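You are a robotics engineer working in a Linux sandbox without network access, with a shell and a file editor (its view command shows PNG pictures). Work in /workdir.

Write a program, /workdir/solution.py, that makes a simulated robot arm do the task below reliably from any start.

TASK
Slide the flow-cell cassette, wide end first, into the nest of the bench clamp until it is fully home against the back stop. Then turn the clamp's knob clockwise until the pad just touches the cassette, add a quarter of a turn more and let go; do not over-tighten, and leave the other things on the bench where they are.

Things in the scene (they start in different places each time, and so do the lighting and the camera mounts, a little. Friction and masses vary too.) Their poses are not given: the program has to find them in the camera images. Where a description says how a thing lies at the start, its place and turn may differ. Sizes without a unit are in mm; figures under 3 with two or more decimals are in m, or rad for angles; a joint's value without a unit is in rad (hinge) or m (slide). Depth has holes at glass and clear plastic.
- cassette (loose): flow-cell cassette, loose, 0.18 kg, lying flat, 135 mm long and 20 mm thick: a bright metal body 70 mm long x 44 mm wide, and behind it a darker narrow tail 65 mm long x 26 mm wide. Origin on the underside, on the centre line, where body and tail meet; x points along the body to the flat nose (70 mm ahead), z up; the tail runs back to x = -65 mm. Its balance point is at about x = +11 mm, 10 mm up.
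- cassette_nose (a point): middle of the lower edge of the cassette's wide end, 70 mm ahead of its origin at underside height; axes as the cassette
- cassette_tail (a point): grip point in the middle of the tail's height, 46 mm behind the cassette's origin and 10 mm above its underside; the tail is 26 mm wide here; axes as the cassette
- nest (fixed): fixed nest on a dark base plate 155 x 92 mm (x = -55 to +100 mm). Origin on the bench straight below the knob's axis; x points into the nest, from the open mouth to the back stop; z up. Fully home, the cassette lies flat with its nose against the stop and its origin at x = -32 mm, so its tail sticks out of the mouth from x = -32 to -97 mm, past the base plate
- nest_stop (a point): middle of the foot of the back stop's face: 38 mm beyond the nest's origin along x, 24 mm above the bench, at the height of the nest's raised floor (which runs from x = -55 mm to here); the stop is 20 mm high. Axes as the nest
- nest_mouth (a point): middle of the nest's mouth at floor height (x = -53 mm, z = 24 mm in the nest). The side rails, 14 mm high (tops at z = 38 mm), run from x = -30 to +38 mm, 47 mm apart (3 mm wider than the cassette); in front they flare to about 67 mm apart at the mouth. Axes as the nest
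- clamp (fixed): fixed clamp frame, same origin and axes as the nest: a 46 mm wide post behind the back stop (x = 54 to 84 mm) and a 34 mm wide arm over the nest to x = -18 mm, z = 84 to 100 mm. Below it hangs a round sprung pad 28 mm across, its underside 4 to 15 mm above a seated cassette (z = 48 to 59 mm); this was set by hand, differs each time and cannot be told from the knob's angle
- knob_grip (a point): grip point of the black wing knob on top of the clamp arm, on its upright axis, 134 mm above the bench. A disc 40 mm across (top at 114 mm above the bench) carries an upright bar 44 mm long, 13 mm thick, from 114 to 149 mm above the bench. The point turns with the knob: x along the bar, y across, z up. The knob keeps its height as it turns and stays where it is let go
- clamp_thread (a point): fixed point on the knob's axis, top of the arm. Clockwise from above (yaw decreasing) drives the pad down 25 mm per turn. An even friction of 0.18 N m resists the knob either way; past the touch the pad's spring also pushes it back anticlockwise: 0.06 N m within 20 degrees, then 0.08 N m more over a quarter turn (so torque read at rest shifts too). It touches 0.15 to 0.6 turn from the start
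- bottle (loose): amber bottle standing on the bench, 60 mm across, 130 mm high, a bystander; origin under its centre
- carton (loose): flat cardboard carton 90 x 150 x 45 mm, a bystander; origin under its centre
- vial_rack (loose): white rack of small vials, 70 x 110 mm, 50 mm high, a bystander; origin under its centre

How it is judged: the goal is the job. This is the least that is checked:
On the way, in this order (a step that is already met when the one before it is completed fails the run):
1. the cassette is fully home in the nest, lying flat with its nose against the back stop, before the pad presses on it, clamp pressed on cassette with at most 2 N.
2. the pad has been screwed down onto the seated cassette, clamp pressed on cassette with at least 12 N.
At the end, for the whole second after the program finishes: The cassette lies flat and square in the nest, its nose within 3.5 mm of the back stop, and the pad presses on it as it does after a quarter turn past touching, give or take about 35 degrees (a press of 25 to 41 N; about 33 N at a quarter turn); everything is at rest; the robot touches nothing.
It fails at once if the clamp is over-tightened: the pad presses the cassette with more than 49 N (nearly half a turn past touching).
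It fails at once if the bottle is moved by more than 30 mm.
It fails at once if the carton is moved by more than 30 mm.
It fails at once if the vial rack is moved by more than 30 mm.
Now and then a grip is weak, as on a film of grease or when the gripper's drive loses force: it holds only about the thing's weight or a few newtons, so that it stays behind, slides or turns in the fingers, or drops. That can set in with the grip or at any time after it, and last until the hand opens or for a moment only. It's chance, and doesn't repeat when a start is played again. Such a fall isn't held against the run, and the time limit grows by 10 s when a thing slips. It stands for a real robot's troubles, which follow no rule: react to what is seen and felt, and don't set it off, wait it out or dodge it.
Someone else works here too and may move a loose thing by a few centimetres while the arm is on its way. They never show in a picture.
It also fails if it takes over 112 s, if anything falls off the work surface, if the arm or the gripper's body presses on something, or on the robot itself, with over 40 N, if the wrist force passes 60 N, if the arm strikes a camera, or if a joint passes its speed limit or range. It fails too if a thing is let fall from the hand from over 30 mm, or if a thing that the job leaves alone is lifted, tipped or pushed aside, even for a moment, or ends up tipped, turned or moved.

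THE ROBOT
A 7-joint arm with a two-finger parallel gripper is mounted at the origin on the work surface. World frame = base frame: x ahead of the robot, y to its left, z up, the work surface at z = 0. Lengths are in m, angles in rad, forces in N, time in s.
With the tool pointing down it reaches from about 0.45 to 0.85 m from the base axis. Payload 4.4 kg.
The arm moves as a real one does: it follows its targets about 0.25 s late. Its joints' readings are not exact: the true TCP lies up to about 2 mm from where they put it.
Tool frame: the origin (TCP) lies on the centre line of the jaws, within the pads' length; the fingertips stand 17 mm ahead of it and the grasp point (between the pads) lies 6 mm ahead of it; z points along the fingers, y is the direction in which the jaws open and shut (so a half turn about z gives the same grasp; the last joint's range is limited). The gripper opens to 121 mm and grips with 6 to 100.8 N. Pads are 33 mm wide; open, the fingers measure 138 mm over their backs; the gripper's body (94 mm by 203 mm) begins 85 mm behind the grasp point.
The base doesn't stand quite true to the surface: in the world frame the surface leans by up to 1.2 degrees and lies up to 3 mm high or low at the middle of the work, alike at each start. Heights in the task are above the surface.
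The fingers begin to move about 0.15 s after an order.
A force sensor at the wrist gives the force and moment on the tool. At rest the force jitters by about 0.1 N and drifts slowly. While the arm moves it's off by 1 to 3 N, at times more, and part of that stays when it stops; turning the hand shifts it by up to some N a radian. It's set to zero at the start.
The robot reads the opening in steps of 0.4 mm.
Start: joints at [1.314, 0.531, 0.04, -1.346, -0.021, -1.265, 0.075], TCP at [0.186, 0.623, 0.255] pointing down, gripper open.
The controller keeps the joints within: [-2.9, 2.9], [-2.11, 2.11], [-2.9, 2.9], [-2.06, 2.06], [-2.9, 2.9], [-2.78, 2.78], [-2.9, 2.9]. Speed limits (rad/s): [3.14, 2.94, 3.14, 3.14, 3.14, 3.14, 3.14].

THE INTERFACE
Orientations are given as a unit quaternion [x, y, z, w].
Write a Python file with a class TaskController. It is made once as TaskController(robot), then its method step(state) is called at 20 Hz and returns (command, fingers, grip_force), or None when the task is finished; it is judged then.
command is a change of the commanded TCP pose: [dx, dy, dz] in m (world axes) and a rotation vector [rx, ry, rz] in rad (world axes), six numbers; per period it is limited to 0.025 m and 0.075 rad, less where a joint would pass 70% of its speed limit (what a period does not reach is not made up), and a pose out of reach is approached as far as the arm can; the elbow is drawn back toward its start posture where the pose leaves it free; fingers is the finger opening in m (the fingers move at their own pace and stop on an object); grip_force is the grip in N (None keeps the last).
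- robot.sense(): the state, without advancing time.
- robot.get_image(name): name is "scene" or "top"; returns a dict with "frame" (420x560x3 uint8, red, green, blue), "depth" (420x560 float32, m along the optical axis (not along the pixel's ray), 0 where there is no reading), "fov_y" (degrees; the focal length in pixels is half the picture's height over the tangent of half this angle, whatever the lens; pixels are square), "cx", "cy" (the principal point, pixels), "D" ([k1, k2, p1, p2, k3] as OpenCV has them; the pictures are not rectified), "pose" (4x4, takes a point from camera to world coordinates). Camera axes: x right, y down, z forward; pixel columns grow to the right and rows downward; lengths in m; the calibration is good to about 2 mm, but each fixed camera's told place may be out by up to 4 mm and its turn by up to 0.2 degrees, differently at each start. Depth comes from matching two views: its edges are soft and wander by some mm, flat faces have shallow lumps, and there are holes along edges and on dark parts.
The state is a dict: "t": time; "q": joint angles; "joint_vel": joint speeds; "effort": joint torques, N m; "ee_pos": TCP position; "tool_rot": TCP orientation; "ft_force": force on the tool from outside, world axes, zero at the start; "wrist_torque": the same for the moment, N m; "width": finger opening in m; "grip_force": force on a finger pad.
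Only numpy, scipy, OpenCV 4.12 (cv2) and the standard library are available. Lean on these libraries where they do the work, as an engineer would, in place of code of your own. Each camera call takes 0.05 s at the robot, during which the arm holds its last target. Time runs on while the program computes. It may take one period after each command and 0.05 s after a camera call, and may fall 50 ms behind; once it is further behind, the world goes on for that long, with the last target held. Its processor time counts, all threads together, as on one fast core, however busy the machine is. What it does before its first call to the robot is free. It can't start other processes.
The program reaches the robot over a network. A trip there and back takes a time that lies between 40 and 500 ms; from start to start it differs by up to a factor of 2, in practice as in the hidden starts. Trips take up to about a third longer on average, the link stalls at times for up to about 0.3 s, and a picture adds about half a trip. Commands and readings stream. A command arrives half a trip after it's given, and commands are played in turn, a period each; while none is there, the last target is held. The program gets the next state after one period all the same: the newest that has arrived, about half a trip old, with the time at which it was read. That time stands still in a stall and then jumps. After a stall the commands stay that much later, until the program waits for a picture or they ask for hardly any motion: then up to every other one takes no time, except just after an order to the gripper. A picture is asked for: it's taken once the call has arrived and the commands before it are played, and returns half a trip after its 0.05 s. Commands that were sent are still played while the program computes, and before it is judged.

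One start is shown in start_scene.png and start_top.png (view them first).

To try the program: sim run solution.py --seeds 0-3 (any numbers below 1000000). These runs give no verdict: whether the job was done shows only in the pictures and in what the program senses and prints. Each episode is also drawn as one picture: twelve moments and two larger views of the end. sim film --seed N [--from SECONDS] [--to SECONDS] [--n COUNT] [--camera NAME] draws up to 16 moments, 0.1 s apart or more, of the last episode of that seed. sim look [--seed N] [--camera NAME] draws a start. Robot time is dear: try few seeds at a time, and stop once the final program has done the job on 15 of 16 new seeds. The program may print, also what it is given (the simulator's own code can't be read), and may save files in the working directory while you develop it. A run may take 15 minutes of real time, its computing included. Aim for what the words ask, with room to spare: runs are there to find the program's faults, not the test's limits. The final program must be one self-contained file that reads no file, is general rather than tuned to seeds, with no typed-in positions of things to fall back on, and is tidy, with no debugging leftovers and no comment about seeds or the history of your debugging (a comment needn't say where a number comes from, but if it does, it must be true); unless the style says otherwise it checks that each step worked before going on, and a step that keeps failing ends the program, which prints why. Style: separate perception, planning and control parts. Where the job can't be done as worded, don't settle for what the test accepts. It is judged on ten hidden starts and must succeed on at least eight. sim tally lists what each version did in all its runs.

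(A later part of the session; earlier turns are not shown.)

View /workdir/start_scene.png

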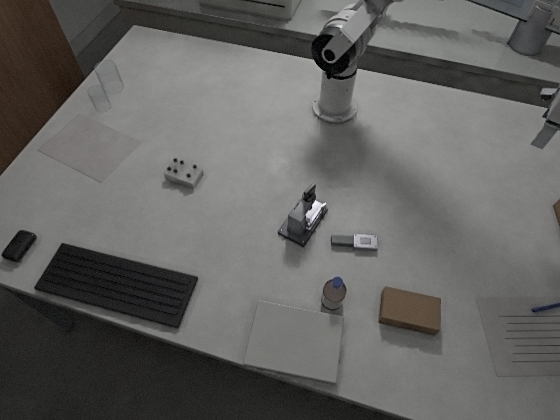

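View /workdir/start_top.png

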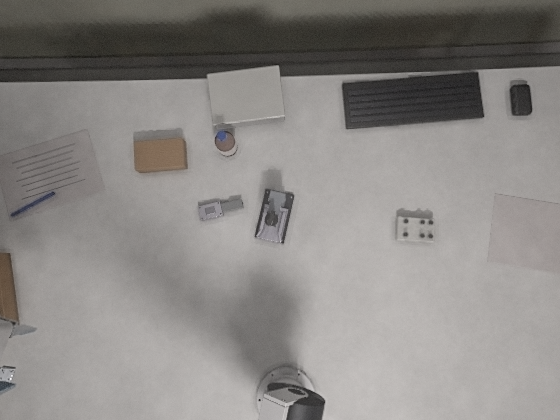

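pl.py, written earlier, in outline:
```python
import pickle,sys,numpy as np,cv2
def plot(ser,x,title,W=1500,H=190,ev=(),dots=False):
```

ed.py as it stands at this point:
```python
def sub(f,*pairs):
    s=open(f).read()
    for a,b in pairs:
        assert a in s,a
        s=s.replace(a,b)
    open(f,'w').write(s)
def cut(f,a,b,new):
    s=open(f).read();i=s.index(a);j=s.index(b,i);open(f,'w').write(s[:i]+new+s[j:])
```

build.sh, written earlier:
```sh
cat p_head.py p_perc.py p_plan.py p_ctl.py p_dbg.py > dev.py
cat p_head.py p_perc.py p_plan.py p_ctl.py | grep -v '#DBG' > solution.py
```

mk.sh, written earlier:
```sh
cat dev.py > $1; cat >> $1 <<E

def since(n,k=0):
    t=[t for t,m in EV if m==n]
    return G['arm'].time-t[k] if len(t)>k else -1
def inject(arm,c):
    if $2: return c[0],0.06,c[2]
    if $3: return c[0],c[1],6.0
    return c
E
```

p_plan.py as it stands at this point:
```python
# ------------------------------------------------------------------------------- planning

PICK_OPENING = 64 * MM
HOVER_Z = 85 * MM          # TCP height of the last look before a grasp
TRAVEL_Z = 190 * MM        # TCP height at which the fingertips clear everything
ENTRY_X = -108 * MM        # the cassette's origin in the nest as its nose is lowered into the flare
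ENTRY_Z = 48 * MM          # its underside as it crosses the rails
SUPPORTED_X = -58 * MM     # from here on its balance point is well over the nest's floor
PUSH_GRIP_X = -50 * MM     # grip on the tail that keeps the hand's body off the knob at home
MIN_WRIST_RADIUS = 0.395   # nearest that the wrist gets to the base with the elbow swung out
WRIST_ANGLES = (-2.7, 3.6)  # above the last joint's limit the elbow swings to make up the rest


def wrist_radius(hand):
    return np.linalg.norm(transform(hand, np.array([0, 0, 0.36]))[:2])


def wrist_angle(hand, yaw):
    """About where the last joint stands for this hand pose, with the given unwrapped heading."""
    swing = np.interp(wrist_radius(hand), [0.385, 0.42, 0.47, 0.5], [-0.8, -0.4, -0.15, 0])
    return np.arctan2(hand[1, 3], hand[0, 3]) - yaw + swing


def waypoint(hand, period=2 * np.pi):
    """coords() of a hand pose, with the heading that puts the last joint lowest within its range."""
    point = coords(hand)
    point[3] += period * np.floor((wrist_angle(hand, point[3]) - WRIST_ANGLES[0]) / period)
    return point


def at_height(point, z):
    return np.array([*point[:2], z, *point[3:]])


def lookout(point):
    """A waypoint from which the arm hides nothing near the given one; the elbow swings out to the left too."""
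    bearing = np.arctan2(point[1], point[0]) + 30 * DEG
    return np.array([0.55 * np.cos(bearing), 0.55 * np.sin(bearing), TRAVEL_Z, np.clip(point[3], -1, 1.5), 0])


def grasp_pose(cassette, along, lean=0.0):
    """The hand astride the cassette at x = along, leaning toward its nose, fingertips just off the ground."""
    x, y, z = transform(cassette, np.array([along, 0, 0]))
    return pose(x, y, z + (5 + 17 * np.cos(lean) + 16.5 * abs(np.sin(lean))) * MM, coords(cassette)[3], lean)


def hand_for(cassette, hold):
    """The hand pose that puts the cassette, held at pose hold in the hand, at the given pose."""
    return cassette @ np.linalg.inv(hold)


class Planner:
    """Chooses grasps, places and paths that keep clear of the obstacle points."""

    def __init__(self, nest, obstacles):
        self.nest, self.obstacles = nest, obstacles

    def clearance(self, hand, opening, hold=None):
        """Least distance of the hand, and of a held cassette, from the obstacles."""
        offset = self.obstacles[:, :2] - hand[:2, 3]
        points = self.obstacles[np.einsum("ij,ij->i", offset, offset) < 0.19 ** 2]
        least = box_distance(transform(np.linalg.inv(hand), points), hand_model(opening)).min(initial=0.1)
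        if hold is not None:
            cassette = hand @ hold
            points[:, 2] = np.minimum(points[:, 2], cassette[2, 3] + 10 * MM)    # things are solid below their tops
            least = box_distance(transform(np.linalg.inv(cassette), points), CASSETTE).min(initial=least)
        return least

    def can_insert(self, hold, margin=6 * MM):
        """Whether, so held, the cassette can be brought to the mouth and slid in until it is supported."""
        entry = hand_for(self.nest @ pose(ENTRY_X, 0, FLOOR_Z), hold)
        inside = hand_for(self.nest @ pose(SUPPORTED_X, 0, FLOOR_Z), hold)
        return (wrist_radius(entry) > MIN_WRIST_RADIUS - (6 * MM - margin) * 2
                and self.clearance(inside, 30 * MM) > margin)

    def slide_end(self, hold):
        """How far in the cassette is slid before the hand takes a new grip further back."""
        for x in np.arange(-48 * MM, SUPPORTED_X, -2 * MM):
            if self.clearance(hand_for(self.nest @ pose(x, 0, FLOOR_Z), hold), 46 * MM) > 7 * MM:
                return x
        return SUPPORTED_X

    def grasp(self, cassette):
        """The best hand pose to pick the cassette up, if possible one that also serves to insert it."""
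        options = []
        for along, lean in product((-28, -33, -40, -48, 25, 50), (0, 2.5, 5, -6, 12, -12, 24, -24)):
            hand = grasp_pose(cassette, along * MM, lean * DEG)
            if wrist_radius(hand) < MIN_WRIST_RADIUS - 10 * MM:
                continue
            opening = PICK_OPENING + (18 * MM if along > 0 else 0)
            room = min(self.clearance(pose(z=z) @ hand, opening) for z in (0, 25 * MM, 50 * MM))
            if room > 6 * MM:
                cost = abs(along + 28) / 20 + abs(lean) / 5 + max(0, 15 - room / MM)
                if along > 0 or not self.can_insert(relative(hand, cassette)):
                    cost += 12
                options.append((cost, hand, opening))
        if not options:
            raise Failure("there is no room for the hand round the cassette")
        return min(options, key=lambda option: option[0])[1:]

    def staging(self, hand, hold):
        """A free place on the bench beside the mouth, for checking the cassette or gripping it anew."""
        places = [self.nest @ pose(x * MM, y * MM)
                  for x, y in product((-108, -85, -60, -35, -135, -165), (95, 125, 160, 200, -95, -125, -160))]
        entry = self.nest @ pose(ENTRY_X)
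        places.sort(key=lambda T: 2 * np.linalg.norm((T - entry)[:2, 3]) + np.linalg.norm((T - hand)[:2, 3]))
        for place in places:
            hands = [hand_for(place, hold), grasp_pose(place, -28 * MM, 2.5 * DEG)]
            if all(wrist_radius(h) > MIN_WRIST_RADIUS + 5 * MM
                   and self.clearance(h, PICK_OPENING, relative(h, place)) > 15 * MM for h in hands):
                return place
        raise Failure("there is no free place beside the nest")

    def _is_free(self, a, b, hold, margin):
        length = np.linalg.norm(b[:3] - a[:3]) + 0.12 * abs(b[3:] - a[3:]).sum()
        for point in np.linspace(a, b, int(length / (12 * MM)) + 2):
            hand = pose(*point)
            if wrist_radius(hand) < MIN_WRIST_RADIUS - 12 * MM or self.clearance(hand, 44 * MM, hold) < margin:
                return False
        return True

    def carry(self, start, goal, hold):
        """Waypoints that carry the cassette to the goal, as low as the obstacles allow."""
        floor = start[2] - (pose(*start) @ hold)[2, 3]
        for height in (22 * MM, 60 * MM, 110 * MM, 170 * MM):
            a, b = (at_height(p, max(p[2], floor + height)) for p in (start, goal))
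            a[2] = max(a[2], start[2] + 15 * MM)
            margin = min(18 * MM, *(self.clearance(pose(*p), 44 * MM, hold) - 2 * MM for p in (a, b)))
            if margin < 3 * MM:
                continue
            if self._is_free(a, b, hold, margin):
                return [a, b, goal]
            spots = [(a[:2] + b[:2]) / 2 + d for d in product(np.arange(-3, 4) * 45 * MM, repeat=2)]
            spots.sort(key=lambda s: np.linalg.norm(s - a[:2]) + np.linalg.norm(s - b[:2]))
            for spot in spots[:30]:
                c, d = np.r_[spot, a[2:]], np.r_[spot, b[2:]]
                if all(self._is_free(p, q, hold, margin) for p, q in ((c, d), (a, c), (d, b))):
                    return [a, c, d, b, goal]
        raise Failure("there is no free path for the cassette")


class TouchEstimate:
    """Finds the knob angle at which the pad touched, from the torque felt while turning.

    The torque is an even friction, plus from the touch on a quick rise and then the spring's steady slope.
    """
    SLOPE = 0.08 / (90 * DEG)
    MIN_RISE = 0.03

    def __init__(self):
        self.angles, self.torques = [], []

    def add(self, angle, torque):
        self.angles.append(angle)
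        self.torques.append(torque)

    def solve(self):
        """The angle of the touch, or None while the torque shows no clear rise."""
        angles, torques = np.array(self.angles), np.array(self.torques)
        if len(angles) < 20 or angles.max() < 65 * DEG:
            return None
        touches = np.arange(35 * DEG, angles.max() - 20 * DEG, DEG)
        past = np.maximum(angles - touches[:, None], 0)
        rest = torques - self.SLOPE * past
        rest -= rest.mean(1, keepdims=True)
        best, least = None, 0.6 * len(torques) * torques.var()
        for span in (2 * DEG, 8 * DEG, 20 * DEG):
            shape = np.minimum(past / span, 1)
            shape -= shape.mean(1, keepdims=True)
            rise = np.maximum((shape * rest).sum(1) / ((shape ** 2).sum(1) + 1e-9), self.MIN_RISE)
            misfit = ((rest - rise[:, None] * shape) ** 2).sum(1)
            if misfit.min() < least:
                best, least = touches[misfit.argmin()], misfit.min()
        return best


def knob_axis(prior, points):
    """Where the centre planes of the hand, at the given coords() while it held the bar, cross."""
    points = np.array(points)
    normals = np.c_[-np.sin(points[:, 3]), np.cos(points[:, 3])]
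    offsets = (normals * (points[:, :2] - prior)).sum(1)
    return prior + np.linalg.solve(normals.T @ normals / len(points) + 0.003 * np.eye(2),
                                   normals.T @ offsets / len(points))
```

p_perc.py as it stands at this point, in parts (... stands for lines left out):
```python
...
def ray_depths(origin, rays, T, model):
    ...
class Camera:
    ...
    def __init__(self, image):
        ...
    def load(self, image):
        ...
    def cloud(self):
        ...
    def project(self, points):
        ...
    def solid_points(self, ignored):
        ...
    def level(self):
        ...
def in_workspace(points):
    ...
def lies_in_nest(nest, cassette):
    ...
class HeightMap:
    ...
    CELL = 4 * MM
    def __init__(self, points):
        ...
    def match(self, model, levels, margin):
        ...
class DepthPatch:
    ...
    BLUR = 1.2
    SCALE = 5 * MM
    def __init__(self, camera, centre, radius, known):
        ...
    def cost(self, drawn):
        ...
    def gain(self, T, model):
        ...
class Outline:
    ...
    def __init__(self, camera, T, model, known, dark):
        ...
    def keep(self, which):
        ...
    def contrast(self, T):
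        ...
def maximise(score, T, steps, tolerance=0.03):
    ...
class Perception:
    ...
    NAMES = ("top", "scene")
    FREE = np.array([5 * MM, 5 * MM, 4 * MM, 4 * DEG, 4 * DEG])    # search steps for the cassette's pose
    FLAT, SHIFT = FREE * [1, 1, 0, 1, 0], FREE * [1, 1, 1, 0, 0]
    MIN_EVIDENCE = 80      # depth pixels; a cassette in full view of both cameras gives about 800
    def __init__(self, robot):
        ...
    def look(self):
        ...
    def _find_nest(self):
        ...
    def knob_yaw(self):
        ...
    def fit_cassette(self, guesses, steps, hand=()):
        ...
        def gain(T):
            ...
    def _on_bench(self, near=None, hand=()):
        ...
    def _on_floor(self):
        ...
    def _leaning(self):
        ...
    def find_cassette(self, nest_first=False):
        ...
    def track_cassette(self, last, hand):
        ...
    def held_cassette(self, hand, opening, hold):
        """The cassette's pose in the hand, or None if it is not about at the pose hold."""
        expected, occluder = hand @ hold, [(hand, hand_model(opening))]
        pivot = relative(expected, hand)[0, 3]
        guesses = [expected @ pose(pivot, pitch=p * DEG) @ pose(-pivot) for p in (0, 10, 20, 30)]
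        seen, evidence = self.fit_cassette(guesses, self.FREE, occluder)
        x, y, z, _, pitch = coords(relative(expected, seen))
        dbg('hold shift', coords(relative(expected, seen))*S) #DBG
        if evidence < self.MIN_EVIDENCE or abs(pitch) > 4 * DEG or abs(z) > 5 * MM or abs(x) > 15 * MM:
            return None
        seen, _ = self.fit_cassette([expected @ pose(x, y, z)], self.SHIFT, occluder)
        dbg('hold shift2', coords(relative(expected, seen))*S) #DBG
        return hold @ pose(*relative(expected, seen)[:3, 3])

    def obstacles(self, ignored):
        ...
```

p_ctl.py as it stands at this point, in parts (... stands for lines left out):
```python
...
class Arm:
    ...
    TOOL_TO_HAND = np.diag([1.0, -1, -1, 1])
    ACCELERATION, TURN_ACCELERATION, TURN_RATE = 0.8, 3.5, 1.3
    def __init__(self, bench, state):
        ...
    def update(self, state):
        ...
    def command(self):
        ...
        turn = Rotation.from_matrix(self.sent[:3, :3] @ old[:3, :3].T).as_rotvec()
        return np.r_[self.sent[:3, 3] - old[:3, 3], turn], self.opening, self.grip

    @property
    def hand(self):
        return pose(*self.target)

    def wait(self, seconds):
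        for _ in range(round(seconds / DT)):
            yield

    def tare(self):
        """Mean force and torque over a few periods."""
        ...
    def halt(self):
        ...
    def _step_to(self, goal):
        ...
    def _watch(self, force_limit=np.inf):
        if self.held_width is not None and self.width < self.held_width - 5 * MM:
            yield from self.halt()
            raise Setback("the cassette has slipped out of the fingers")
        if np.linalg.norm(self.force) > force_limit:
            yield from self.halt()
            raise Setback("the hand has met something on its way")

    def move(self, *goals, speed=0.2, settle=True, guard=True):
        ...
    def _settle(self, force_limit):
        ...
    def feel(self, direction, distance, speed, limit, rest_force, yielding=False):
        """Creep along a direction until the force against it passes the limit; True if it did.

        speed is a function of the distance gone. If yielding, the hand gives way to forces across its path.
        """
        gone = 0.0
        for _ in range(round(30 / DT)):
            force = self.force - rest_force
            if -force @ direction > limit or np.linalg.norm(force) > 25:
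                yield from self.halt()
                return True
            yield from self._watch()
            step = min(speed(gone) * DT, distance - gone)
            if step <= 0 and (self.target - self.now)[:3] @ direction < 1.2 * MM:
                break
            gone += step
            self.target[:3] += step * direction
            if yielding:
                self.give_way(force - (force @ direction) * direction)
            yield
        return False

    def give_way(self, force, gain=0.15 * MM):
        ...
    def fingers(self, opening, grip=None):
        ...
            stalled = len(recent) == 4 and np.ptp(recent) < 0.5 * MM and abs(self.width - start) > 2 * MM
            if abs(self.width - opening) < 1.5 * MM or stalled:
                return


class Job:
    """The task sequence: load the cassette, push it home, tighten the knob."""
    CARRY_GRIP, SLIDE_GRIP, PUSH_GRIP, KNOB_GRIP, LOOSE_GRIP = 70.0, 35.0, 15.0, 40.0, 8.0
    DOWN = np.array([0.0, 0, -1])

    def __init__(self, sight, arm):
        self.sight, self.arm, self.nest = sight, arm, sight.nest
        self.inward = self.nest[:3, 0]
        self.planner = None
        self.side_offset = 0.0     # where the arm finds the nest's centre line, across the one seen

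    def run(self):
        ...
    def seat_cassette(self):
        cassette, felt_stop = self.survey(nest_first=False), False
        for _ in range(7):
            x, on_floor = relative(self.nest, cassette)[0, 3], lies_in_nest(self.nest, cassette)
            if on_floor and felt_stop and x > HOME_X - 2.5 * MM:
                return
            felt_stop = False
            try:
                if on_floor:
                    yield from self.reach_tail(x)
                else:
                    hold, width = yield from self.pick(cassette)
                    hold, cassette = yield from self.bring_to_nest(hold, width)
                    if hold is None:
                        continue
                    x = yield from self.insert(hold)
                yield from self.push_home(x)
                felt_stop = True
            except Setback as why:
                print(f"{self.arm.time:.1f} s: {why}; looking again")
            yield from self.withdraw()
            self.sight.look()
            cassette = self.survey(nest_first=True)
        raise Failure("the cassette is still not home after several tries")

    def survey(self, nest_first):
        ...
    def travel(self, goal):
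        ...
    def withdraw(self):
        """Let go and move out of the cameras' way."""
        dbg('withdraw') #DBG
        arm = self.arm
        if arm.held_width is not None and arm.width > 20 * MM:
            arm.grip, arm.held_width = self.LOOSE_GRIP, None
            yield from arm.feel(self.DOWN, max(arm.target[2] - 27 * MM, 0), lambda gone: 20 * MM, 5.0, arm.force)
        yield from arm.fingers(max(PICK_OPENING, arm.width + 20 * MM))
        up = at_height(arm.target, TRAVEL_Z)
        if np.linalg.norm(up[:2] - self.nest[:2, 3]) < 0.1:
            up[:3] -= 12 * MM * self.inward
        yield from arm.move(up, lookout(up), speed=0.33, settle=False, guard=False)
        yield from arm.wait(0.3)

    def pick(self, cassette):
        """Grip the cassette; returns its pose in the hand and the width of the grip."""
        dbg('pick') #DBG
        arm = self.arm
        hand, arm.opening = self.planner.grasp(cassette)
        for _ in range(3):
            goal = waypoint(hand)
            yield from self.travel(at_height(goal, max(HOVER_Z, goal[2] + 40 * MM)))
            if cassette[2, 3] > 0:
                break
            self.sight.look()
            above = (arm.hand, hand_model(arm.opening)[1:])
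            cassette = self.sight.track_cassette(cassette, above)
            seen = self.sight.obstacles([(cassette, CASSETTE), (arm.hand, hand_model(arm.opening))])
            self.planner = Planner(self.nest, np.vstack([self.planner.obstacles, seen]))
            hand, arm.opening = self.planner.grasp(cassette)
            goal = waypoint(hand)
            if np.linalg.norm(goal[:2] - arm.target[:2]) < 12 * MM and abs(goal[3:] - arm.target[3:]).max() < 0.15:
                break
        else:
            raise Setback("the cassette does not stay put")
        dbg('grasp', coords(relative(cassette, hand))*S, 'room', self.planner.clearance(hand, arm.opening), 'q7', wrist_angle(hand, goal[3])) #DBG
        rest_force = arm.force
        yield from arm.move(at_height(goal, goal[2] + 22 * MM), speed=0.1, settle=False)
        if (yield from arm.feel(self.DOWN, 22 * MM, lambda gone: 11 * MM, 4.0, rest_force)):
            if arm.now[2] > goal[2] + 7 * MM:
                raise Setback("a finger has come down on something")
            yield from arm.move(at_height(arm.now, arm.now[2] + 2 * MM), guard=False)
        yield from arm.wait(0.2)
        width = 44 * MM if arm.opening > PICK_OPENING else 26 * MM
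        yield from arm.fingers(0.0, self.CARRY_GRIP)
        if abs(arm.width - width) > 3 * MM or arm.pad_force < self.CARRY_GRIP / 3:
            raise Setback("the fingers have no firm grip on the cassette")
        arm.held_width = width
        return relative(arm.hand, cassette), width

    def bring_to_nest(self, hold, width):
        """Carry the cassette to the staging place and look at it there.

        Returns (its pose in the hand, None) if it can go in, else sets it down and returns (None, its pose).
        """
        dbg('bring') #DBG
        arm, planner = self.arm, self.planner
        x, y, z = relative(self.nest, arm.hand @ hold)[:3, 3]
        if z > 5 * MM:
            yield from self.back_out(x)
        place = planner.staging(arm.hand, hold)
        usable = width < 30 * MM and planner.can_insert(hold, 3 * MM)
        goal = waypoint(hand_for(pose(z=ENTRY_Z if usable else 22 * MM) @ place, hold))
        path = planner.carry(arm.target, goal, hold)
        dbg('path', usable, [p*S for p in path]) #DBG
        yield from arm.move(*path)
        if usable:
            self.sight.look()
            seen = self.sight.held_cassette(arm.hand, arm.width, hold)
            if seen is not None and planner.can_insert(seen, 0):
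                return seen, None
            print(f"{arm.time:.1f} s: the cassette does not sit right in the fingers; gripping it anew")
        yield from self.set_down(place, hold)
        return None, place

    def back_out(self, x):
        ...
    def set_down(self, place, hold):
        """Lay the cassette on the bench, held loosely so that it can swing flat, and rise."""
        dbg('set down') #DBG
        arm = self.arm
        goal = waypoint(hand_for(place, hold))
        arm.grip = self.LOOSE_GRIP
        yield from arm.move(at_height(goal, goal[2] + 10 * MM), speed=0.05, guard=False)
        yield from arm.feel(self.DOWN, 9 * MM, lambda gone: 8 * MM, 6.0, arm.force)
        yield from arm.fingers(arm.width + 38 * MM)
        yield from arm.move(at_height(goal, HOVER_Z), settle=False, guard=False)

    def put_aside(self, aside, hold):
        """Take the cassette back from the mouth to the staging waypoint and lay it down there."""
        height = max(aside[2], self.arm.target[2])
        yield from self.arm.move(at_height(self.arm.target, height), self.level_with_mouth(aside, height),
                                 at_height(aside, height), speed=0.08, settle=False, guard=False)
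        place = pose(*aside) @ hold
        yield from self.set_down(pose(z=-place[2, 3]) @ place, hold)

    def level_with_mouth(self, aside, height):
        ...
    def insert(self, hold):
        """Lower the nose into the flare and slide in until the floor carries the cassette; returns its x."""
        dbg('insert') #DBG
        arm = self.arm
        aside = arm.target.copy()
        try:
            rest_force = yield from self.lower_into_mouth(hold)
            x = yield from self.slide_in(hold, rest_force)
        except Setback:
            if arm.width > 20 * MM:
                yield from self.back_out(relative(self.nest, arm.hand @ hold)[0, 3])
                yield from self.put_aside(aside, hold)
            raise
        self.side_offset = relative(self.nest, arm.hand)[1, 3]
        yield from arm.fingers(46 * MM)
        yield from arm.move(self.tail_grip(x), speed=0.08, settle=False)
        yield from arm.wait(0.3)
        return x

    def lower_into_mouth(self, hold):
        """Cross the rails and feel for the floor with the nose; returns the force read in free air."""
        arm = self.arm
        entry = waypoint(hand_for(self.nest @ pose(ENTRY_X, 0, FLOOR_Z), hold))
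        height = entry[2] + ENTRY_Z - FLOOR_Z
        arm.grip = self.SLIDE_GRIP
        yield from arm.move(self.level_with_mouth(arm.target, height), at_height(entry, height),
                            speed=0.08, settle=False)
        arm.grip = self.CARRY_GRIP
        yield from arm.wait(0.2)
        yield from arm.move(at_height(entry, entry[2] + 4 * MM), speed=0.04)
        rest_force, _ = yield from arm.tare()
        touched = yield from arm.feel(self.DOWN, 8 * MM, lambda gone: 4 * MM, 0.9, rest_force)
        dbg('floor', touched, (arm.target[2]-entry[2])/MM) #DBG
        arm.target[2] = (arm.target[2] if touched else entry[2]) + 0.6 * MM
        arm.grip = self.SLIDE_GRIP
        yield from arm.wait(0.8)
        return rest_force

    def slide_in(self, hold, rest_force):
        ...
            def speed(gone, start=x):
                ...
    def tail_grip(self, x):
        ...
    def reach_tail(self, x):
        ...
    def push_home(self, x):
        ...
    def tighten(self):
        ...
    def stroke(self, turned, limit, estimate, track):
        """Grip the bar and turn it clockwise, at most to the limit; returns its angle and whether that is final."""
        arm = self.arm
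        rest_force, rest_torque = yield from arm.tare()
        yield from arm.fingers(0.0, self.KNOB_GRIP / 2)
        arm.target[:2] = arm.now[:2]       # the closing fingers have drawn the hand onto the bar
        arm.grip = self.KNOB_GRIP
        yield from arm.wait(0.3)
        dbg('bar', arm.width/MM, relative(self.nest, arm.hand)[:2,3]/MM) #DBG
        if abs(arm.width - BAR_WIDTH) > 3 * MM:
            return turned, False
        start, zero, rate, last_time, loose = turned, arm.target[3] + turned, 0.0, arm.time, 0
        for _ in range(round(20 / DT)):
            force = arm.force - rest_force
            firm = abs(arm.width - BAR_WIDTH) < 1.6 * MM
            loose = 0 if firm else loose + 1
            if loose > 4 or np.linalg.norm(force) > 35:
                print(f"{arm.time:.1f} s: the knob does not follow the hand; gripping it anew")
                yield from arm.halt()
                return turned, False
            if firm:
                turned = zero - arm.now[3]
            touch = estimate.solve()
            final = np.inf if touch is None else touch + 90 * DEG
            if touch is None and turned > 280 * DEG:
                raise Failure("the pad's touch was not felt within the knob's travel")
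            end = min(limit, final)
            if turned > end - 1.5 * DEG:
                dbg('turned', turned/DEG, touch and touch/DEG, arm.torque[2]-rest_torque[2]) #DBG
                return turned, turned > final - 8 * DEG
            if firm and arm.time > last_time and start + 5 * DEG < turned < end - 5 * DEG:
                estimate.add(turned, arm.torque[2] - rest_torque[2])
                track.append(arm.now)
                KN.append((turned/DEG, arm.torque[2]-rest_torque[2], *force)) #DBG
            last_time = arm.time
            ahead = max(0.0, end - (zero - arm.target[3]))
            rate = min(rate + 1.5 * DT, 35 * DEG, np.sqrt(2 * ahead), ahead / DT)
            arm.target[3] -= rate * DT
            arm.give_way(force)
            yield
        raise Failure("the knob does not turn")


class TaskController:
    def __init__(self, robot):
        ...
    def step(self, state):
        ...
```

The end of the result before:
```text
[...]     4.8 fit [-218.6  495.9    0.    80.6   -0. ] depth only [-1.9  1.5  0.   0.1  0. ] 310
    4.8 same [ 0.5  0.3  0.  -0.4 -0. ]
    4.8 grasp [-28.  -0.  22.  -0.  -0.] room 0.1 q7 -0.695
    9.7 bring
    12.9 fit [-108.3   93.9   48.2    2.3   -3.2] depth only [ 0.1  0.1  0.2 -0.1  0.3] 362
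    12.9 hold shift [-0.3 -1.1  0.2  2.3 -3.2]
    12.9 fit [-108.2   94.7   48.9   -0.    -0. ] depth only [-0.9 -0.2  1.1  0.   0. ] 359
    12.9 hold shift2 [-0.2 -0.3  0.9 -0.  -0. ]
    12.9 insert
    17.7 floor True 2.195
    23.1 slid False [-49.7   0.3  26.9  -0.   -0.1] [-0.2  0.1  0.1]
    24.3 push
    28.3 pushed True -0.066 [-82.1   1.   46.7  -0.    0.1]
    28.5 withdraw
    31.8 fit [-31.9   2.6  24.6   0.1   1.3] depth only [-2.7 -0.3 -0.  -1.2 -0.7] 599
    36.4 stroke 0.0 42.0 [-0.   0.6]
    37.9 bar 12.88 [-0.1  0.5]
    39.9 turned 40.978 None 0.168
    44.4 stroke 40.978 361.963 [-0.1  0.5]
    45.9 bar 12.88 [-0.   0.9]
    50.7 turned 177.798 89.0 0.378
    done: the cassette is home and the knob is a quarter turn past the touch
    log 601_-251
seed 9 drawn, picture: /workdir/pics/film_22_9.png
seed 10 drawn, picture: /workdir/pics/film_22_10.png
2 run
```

```bash
cd /workdir; python3 pl.py 674_73 10 40; cp a.png b.png; python3 pl.py 563_-40 10 28; python3 -c "
import cv2,numpy as np
cv2.imwrite('c.png',np.vstack([cv2.imread('b.png')[:570],cv2.imread('a.png')[:570],cv2.imread('a.png')[950:]]))"
```

View /workdir/c.png

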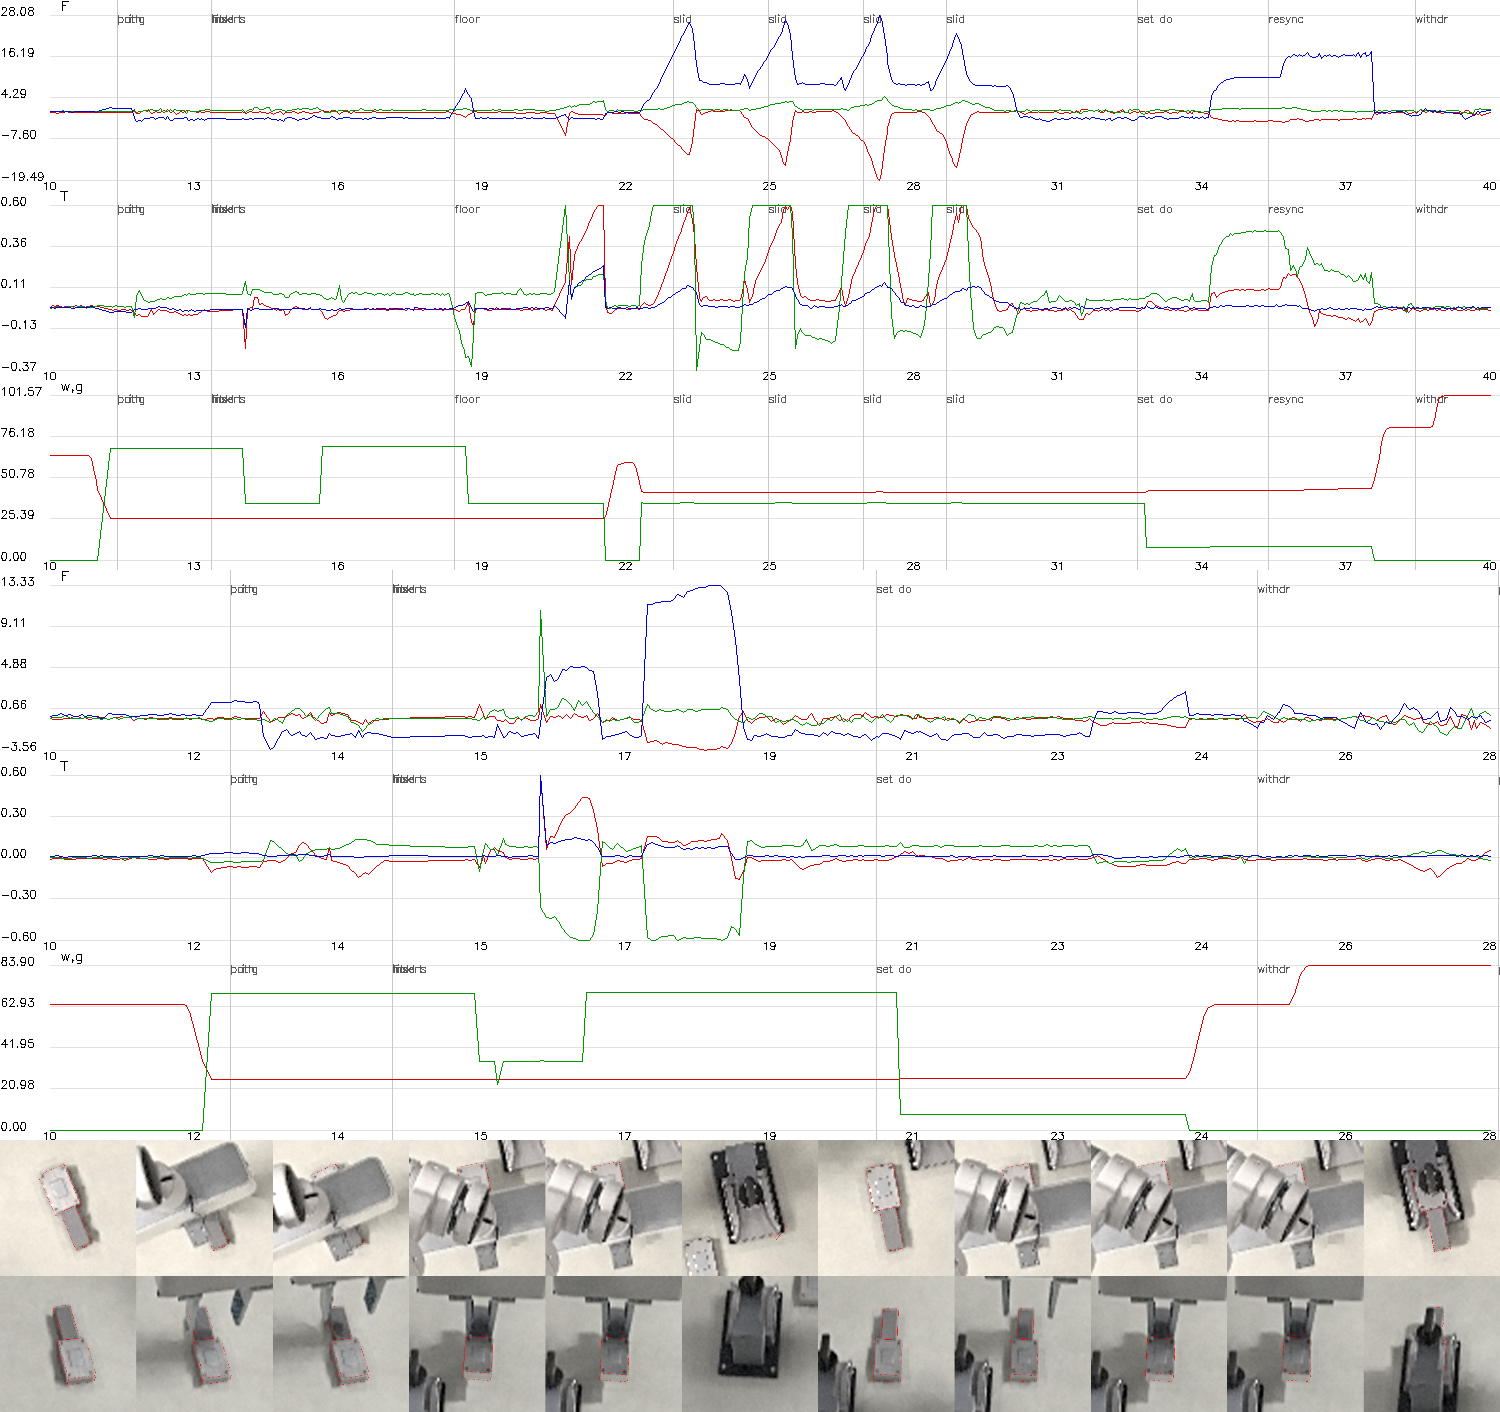

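```bash
cd /workdir; cat > kn.py <<'E'
from pl import *
import glob,os,dev
ims=[]
for f in sorted(glob.glob('logs/*.pkl'),key=os.path.getmtime)[-int(sys.argv[1]):]:
    d=pickle.load(open(f,'rb'))
    if not d['kn']: continue
    k=np.array(d['kn']);e=dev.TouchEstimate();hist=[]
    for a,t in k[:,:2]:
        e.add(np.radians(a),t);r=e.solve();hist.append(None if r is None else round(np.degrees(r)))
    print(f,[(round(a),h) for i,(a,h) in enumerate(zip(k[:,0],hist)) if i and h!=hist[i-1]])
    ims.append(plot([k[:,1]],k[:,0],f,500,230,ev=[(hist[-1] or 0,'touch')]))
ims+=[ims[0]*0]*(-len(ims)%3)
cv2.imwrite('a.png',np.vstack([np.hstack(ims[i:i+3]) for i in range(0,len(ims),3)]))
E
python3 kn.py 12
```

View /workdir/a.png

```text
logs/643_-201.pkl [(98, 78), (99, 79), (101, 81), (103, 82), (105, 85), (107, 86), (109, 88), (110, 89), (112, 92)]
logs/651_-173.pkl [(126, 106), (128, 108), (130, 110), (132, 111), (134, 113), (135, 115), (137, 117), (139, 118), (140, 119), (143, 122)]
logs/621_-136.pkl [(176, 156), (178, 158), (180, 159), (181, 160), (183, 163), (185, 165), (187, 166), (189, 168), (190, 169), (192, 172)]
logs/518_-37.pkl [(193, 173), (195, 174), (197, 176), (198, 177), (200, 180), (202, 182), (204, 183), (206, 184), (207, 187)]
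logs/631_-142.pkl [(66, 46), (68, 48), (70, None), (93, 72), (94, 73), (95, 74), (98, 77), (98, 78), (100, 79), (103, 82), (104, 84), (107, 86), (112, 89)]
logs/644_-151.pkl [(132, 112), (134, 113), (135, 115), (137, 116), (138, 118), (140, 120), (142, 122), (144, 123), (146, 126)]
logs/534_-132.pkl [(176, 156), (178, 158), (179, 159), (182, 161), (184, 163), (185, 164), (186, 166), (189, 168), (191, 171)]
logs/559_-10.pkl [(140, 119), (142, 121), (144, 123), (145, 125), (147, 126), (152, 130)]
logs/674_73.pkl [(155, 135), (157, 136), (159, 138), (160, 139), (162, 142), (163, 143), (166, 145), (167, 147), (199, 148)]
logs/601_-251.pkl [(91, 70), (97, 76), (99, 79), (104, 84), (106, 85), (109, 88), (138, 89)]
logs/563_-40.pkl [(160, 139), (162, 141), (163, 143), (165, 144), (166, 146), (168, 148), (172, 151), (173, 153), (176, 156)]
```

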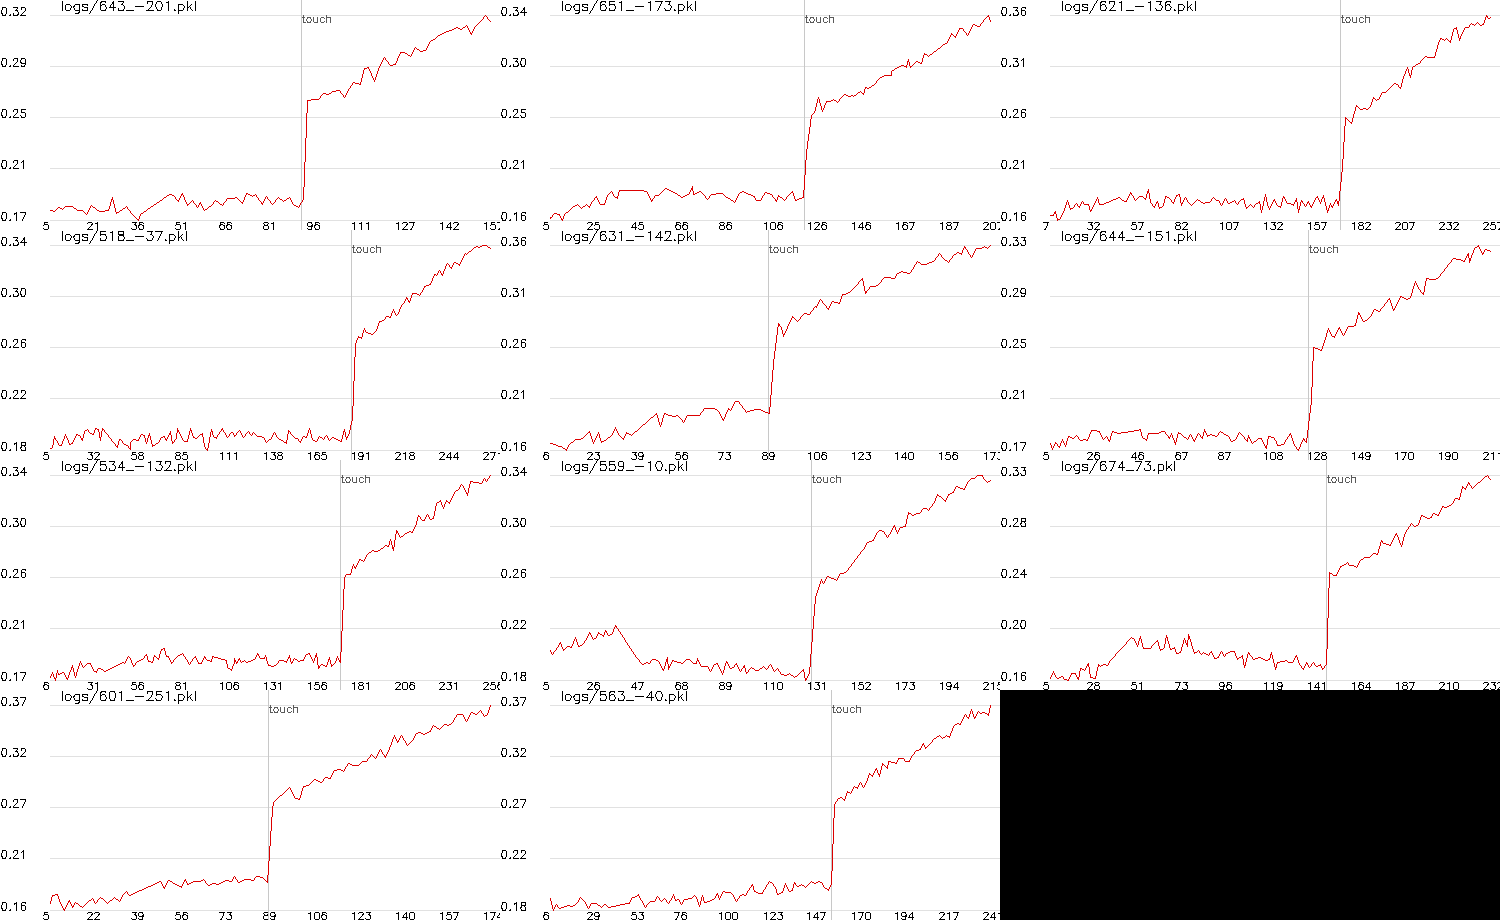

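```bash
cd /workdir; python3 - <<'E'
from ed import *
sub('p_plan.py',("np.arange(35 * DEG,","np.arange(25 * DEG,"))
sub('p_perc.py',("abs(pitch) > 4 * DEG or","not -7 * DEG < pitch < 4.5 * DEG or"))
sub('p_ctl.py',
("CARRY_GRIP, SLIDE_GRIP, PUSH_GRIP, KNOB_GRIP, LOOSE_GRIP = 70.0, 35.0, 15.0, 40.0, 8.0","CARRY_GRIP, PUSH_GRIP, KNOB_GRIP, LOOSE_GRIP = 55.0, 15.0, 35.0, 8.0"),
("        arm.grip = self.SLIDE_GRIP\n",""),("        arm.grip = self.CARRY_GRIP\n",""),
("yield from arm.fingers(0.0, self.KNOB_GRIP / 2)","yield from arm.fingers(0.0, self.KNOB_GRIP)"),("        arm.grip = self.KNOB_GRIP\n",""),
("self.width < self.held_width - 5 * MM","abs(self.width - self.held_width) > 5 * MM"),
("np.linalg.norm(force) > 25:","np.linalg.norm(force) > 16:"),
('''    def wait(self''','''    @property
    def holding(self):
        return self.held_width is not None and abs(self.width - self.held_width) < 5 * MM

    def wait(self'''),
("if self.held_width is not None and abs(self.width - self.held_width) > 5 * MM:","if self.held_width is not None and not self.holding:"),
("if arm.held_width is not None and arm.width > 20 * MM:","if arm.holding:"),
("            if arm.width > 20 * MM:\n","            if arm.holding:\n"),
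("arm.fingers(max(PICK_OPENING, arm.width + 20 * MM))","arm.fingers(PICK_OPENING)"),
('''        yield from arm.fingers(0.0, self.CARRY_GRIP)
        if abs(arm.width - width) > 3 * MM or arm.pad_force < self.CARRY_GRIP / 3:
''','''        opening = arm.opening
        yield from arm.fingers(0.0, self.CARRY_GRIP)
        if arm.pad_force < self.CARRY_GRIP / 2:
            print(f"{arm.time:.1f} s: the grip is weak; gripping anew")
            yield from arm.fingers(opening)
            yield from arm.fingers(0.0)
        if abs(arm.width - width) > 3 * MM:
'''),
('''        self.planner = None
''','''        self.planner = None
        self.laid_at = None        # where the cassette was set down, if the last try ended that way
'''),
('''        yield from arm.move(at_height(goal, goal[2] + 10 * MM), speed=0.05, guard=False)
        yield from arm.feel(self.DOWN, 9 * MM, lambda gone: 8 * MM, 6.0, arm.force)
        yield from arm.fingers(arm.width + 38 * MM)
        yield from arm.move(at_height(goal, HOVER_Z), settle=False, guard=False)
''','''        rest_force = arm.force
        yield from arm.move(at_height(goal, goal[2] + 12 * MM), speed=0.05, settle=False, guard=False)
        yield from arm.feel(self.DOWN, 12 * MM, lambda gone: 12 * MM, 6.0, rest_force)
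        yield from arm.fingers(arm.width + 38 * MM)
        yield from arm.move(at_height(goal, HOVER_Z), settle=False, guard=False)
        self.laid_at = place
'''),
('''        """Carry the cassette to the staging place and look at it there.

        Returns (its pose in the hand, None) if it can go in, else sets it down and returns (None, its pose).
        """''','''        """Carry the cassette to the staging place and return its pose in the hand as seen there."""'''),
('''        if usable:
            self.sight.look()
            seen = self.sight.held_cassette(arm.hand, arm.width, hold)
            if seen is not None and planner.can_insert(seen, 0):
                return seen, None
            print(f"{arm.time:.1f} s: the cassette does not sit right in the fingers; gripping it anew")
        yield from self.set_down(place, hold)
        return None, place
''','''        if usable:
            self.sight.look()
            seen = self.sight.held_cassette(arm.hand, arm.width, hold)
            if seen is not None and planner.can_insert(seen, 0):
                return seen
        yield from self.set_down(place, hold)
        raise Setback("the cassette has shifted in the fingers" if usable else "this grip does not suit the nest")
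'''),
('''            felt_stop = False
            try:''','''            felt_stop, self.laid_at = False, None
            try:'''),
('''                    hold, cassette = yield from self.bring_to_nest(hold, width)
                    if hold is None:
                        continue
''','''                    hold = yield from self.bring_to_nest(hold, width)
'''),
('''; looking again")
            yield from self.withdraw()
            self.sight.look()
            cassette = self.survey(nest_first=True)
''','''; trying again")
            cassette = self.laid_at
            if cassette is None:
                yield from self.withdraw()
                self.sight.look()
                cassette = self.survey(nest_first=True)
'''),
("yield from self.set_down(pose(z=-place[2, 3]) @ place, hold)","yield from self.set_down(pose(*place[:2, 3], 0, coords(place)[3]), hold)"),
)
E
sh build.sh; sh mk.sh injC.py "1.8<since('floor') and since('withdraw')<0" "False"
F='nest score\| path '
sim run injC.py --seeds 11-12 | grep -v "$F"
```

```text
seed 11: ran (80.78 s, 1.2 s of it while the program computed)
  peaks (forces smoothed over 0.04 s; joint_speed as a share of its limit): {'wrist_N': 13.62, 'joint_speed': 0.46}
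  printed:
    0.0 nest [ 646.  -192.8    0.   -18.4    0. ] [-2.1  1.8  0.  -0.7  0. ]
    0.0 match 0.773
    0.0 fit [-233.3  287.3    0.  -154.4   -0. ] depth only [0.1 0.  0.  0.2 0. ] 790
    0.0 pick
    7.0 match 0.56
    7.0 fit [-233.3  286.6    0.  -153.6   -0. ] depth only [-0.1  0.8  0.  -0.8  0. ] 379
    7.0 same [ 0.4  0.7  0.   0.8 -0. ]
    7.0 grasp [-28.   0.  22.  -0.  -0.] room 0.056 q7 3.298
    12.1 bring
    15.6 fit [-141.4   90.9   49.2    0.9    3.6] depth only [ 1.1  0.4  0.4 -0.1 -0.7] 370
    15.6 hold shift [-6.4 -4.1  1.2  0.9  3.6]
    15.6 fit [-140.9   92.1   47.3    0.    -0. ] depth only [ 0.2 -0.1 -0.3  0.   0. ] 354
    15.6 hold shift2 [-5.9 -2.9 -0.7  0.  -0. ]
    15.6 insert
    20.3 resync [-1.2  0.3 -1.6 -0.   0.3]
    22.4 floor True 1.611
    24.9 s: the cassette has slipped out of the fingers; trying again
    24.9 withdraw
    27.6 fit [-95.7  -0.3  12.7  -0.4 -13. ] depth only [-0.6  0.4  0.3 -1.  -0.8] 762
    27.6 pick
    31.4 grasp [-35.   -0.   21.4  -0.   13. ] room 0.063 q7 0.046
    35.3 bring
    37.8 fit [-109.7  -96.2   49.     0.3    1. ] depth only [-2.4 -1.5  0.2  1.8 -0.5] 369
    37.8 hold shift [-1.7 -1.2  1.   0.3  1. ]
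    37.8 fit [-110.   -96.4   47.9    0.    -0. ] depth only [-1.2 -0.3  1.3  0.   0. ] 362
    37.8 hold shift2 [-2.  -1.4 -0.1  0.   0. ]
    37.8 insert
    43.0 floor True -1.305
    49.0 slid False [-59.2   0.2  23.8  -0.    0.2] [-0.7 -0.1  1.3]
    50.5 push
    54.9 pushed True -3.332 [-85.3   1.9  45.   -0.    0.3]
    55.0 withdraw
    58.3 fit [-31.6  -1.4  24.4  -0.8  -2.5] depth only [-0.   0.9  0.2  1.  -0.5] 576
    63.8 stroke 0.0 42.0 [-0.   1.7]
    65.5 bar 12.88 [-0.1  4.5]
    67.7 turned 41.026 None 0.22
    69.6 stroke 41.026 334.72 [3.2 3. ]
    71.2 bar 12.88 [3.  3.7]
    76.7 turned 198.7 110.0 0.347
    done: the cassette is home and the knob is a quarter turn past the touch
    log 646_-192
seed 12: ran (88.63 s, 1.44 s of it while the program computed)
  peaks (forces smoothed over 0.04 s; joint_speed as a share of its limit): {'wrist_N': 18.04, 'joint_speed': 0.59}
  printed:
    0.0 nest [528.7  15.9   0.  -12.8   0. ] [-1.3  2.4  0.  -0.3  0. ]
    0.0 match 0.796
    0.0 fit [ -56.8  264.     0.  -110.1   -0. ] depth only [-0.3  0.3  0.  -0.   0. ] 880
    0.0 pick
    6.1 match 0.577
    6.1 fit [ -56.4  264.3    0.  -110.1   -0. ] depth only [-0.6 -0.9  0.   2.   0. ] 349
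    6.1 same [-0.4  0.3  0.   0.1 -0. ]
    6.1 grasp [-28.  -0.  22.   0.  -0.] room 0.07 q7 2.66
    11.2 bring
    14.2 fit [-81.2  94.7  47.8  -0.6   0.5] depth only [-0.4  0.5  1.  -0.2 -0.1] 555
    14.2 hold shift [ 3.8 -0.3 -0.2 -0.6  0.5]
    14.2 fit [-80.8  94.1  47.9   0.   -0. ] depth only [-0.8 -0.1  0.8  0.   0. ] 556
    14.2 hold shift2 [ 4.2 -0.9 -0.1  0.  -0. ]
    14.2 insert
    19.8 floor True -0.624
    22.1 s: the cassette has slipped out of the fingers; trying again
    22.1 withdraw
    24.9 fit [-96.6   2.   14.   -0.7 -12.5] depth only [-1.2  1.1  0.1  0.6  0.8] 660
    24.9 match 0.291
    24.9 fit [-96.6   2.1  13.9  -0.7 -12.6] depth only [-0.5  0.5  0.1  0.5 -0.4] 674
    24.9 pick
    29.1 grasp [-35.2  -0.   21.5   0.   12.6] room 0.064 q7 -0.272
    33.3 bring
    35.7 fit [-106.6   95.    48.    -0.9   -1.1] depth only [ 0.2 -1.3  0.4 -0.3  0.7] 337
    35.7 hold shift [ 1.4  0.  -0.  -0.9 -1.1]
    35.7 fit [-106.6   93.    48.6    0.     0. ] depth only [ 0.9 -0.1  0.8  0.   0. ] 344
    35.7 hold shift2 [ 1.4 -2.   0.6  0.   0. ]
    35.7 insert
    41.0 floor True 1.022
    46.4 slid False [-53.7  -0.9  25.7  -0.   -0.1] [-1.7 -3.  -0. ]
    47.7 push
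    53.2 pushed False 6.003 [-76.    1.1  46.    0.   -0. ]
    53.2 s: the back stop was not felt; trying again
    53.2 withdraw
    56.4 fit [-32.3   1.7  23.9  -0.3   0.9] depth only [-0.1 -0.1  0.3 -1.2 -0.9] 394
    61.5 push
    63.3 pushed True -0.19 [-82.2   1.4  46.7  -0.    0. ]
    63.5 withdraw
    66.7 fit [-32.4   1.8  22.3  -0.3   1.9] depth only [-0.7  1.5  0.6 -0.3 -1.1] 407
    72.4 stroke 0.0 42.0 [0.  1.1]
    74.0 bar 12.88 [-0.4  0.4]
    76.1 turned 40.773 None 0.187
    78.0 stroke 40.773 322.611 [0.1 0.2]
    79.7 bar 12.88 [0.1 0.5]
    84.5 turned 171.732 83.0 0.355
    done: the cassette is home and the knob is a quarter turn past the touch
    log 528_15
seed 11 drawn, picture: /workdir/pics/film_24_11.png
seed 12 drawn, picture: /workdir/pics/film_24_12.png
2 run
```

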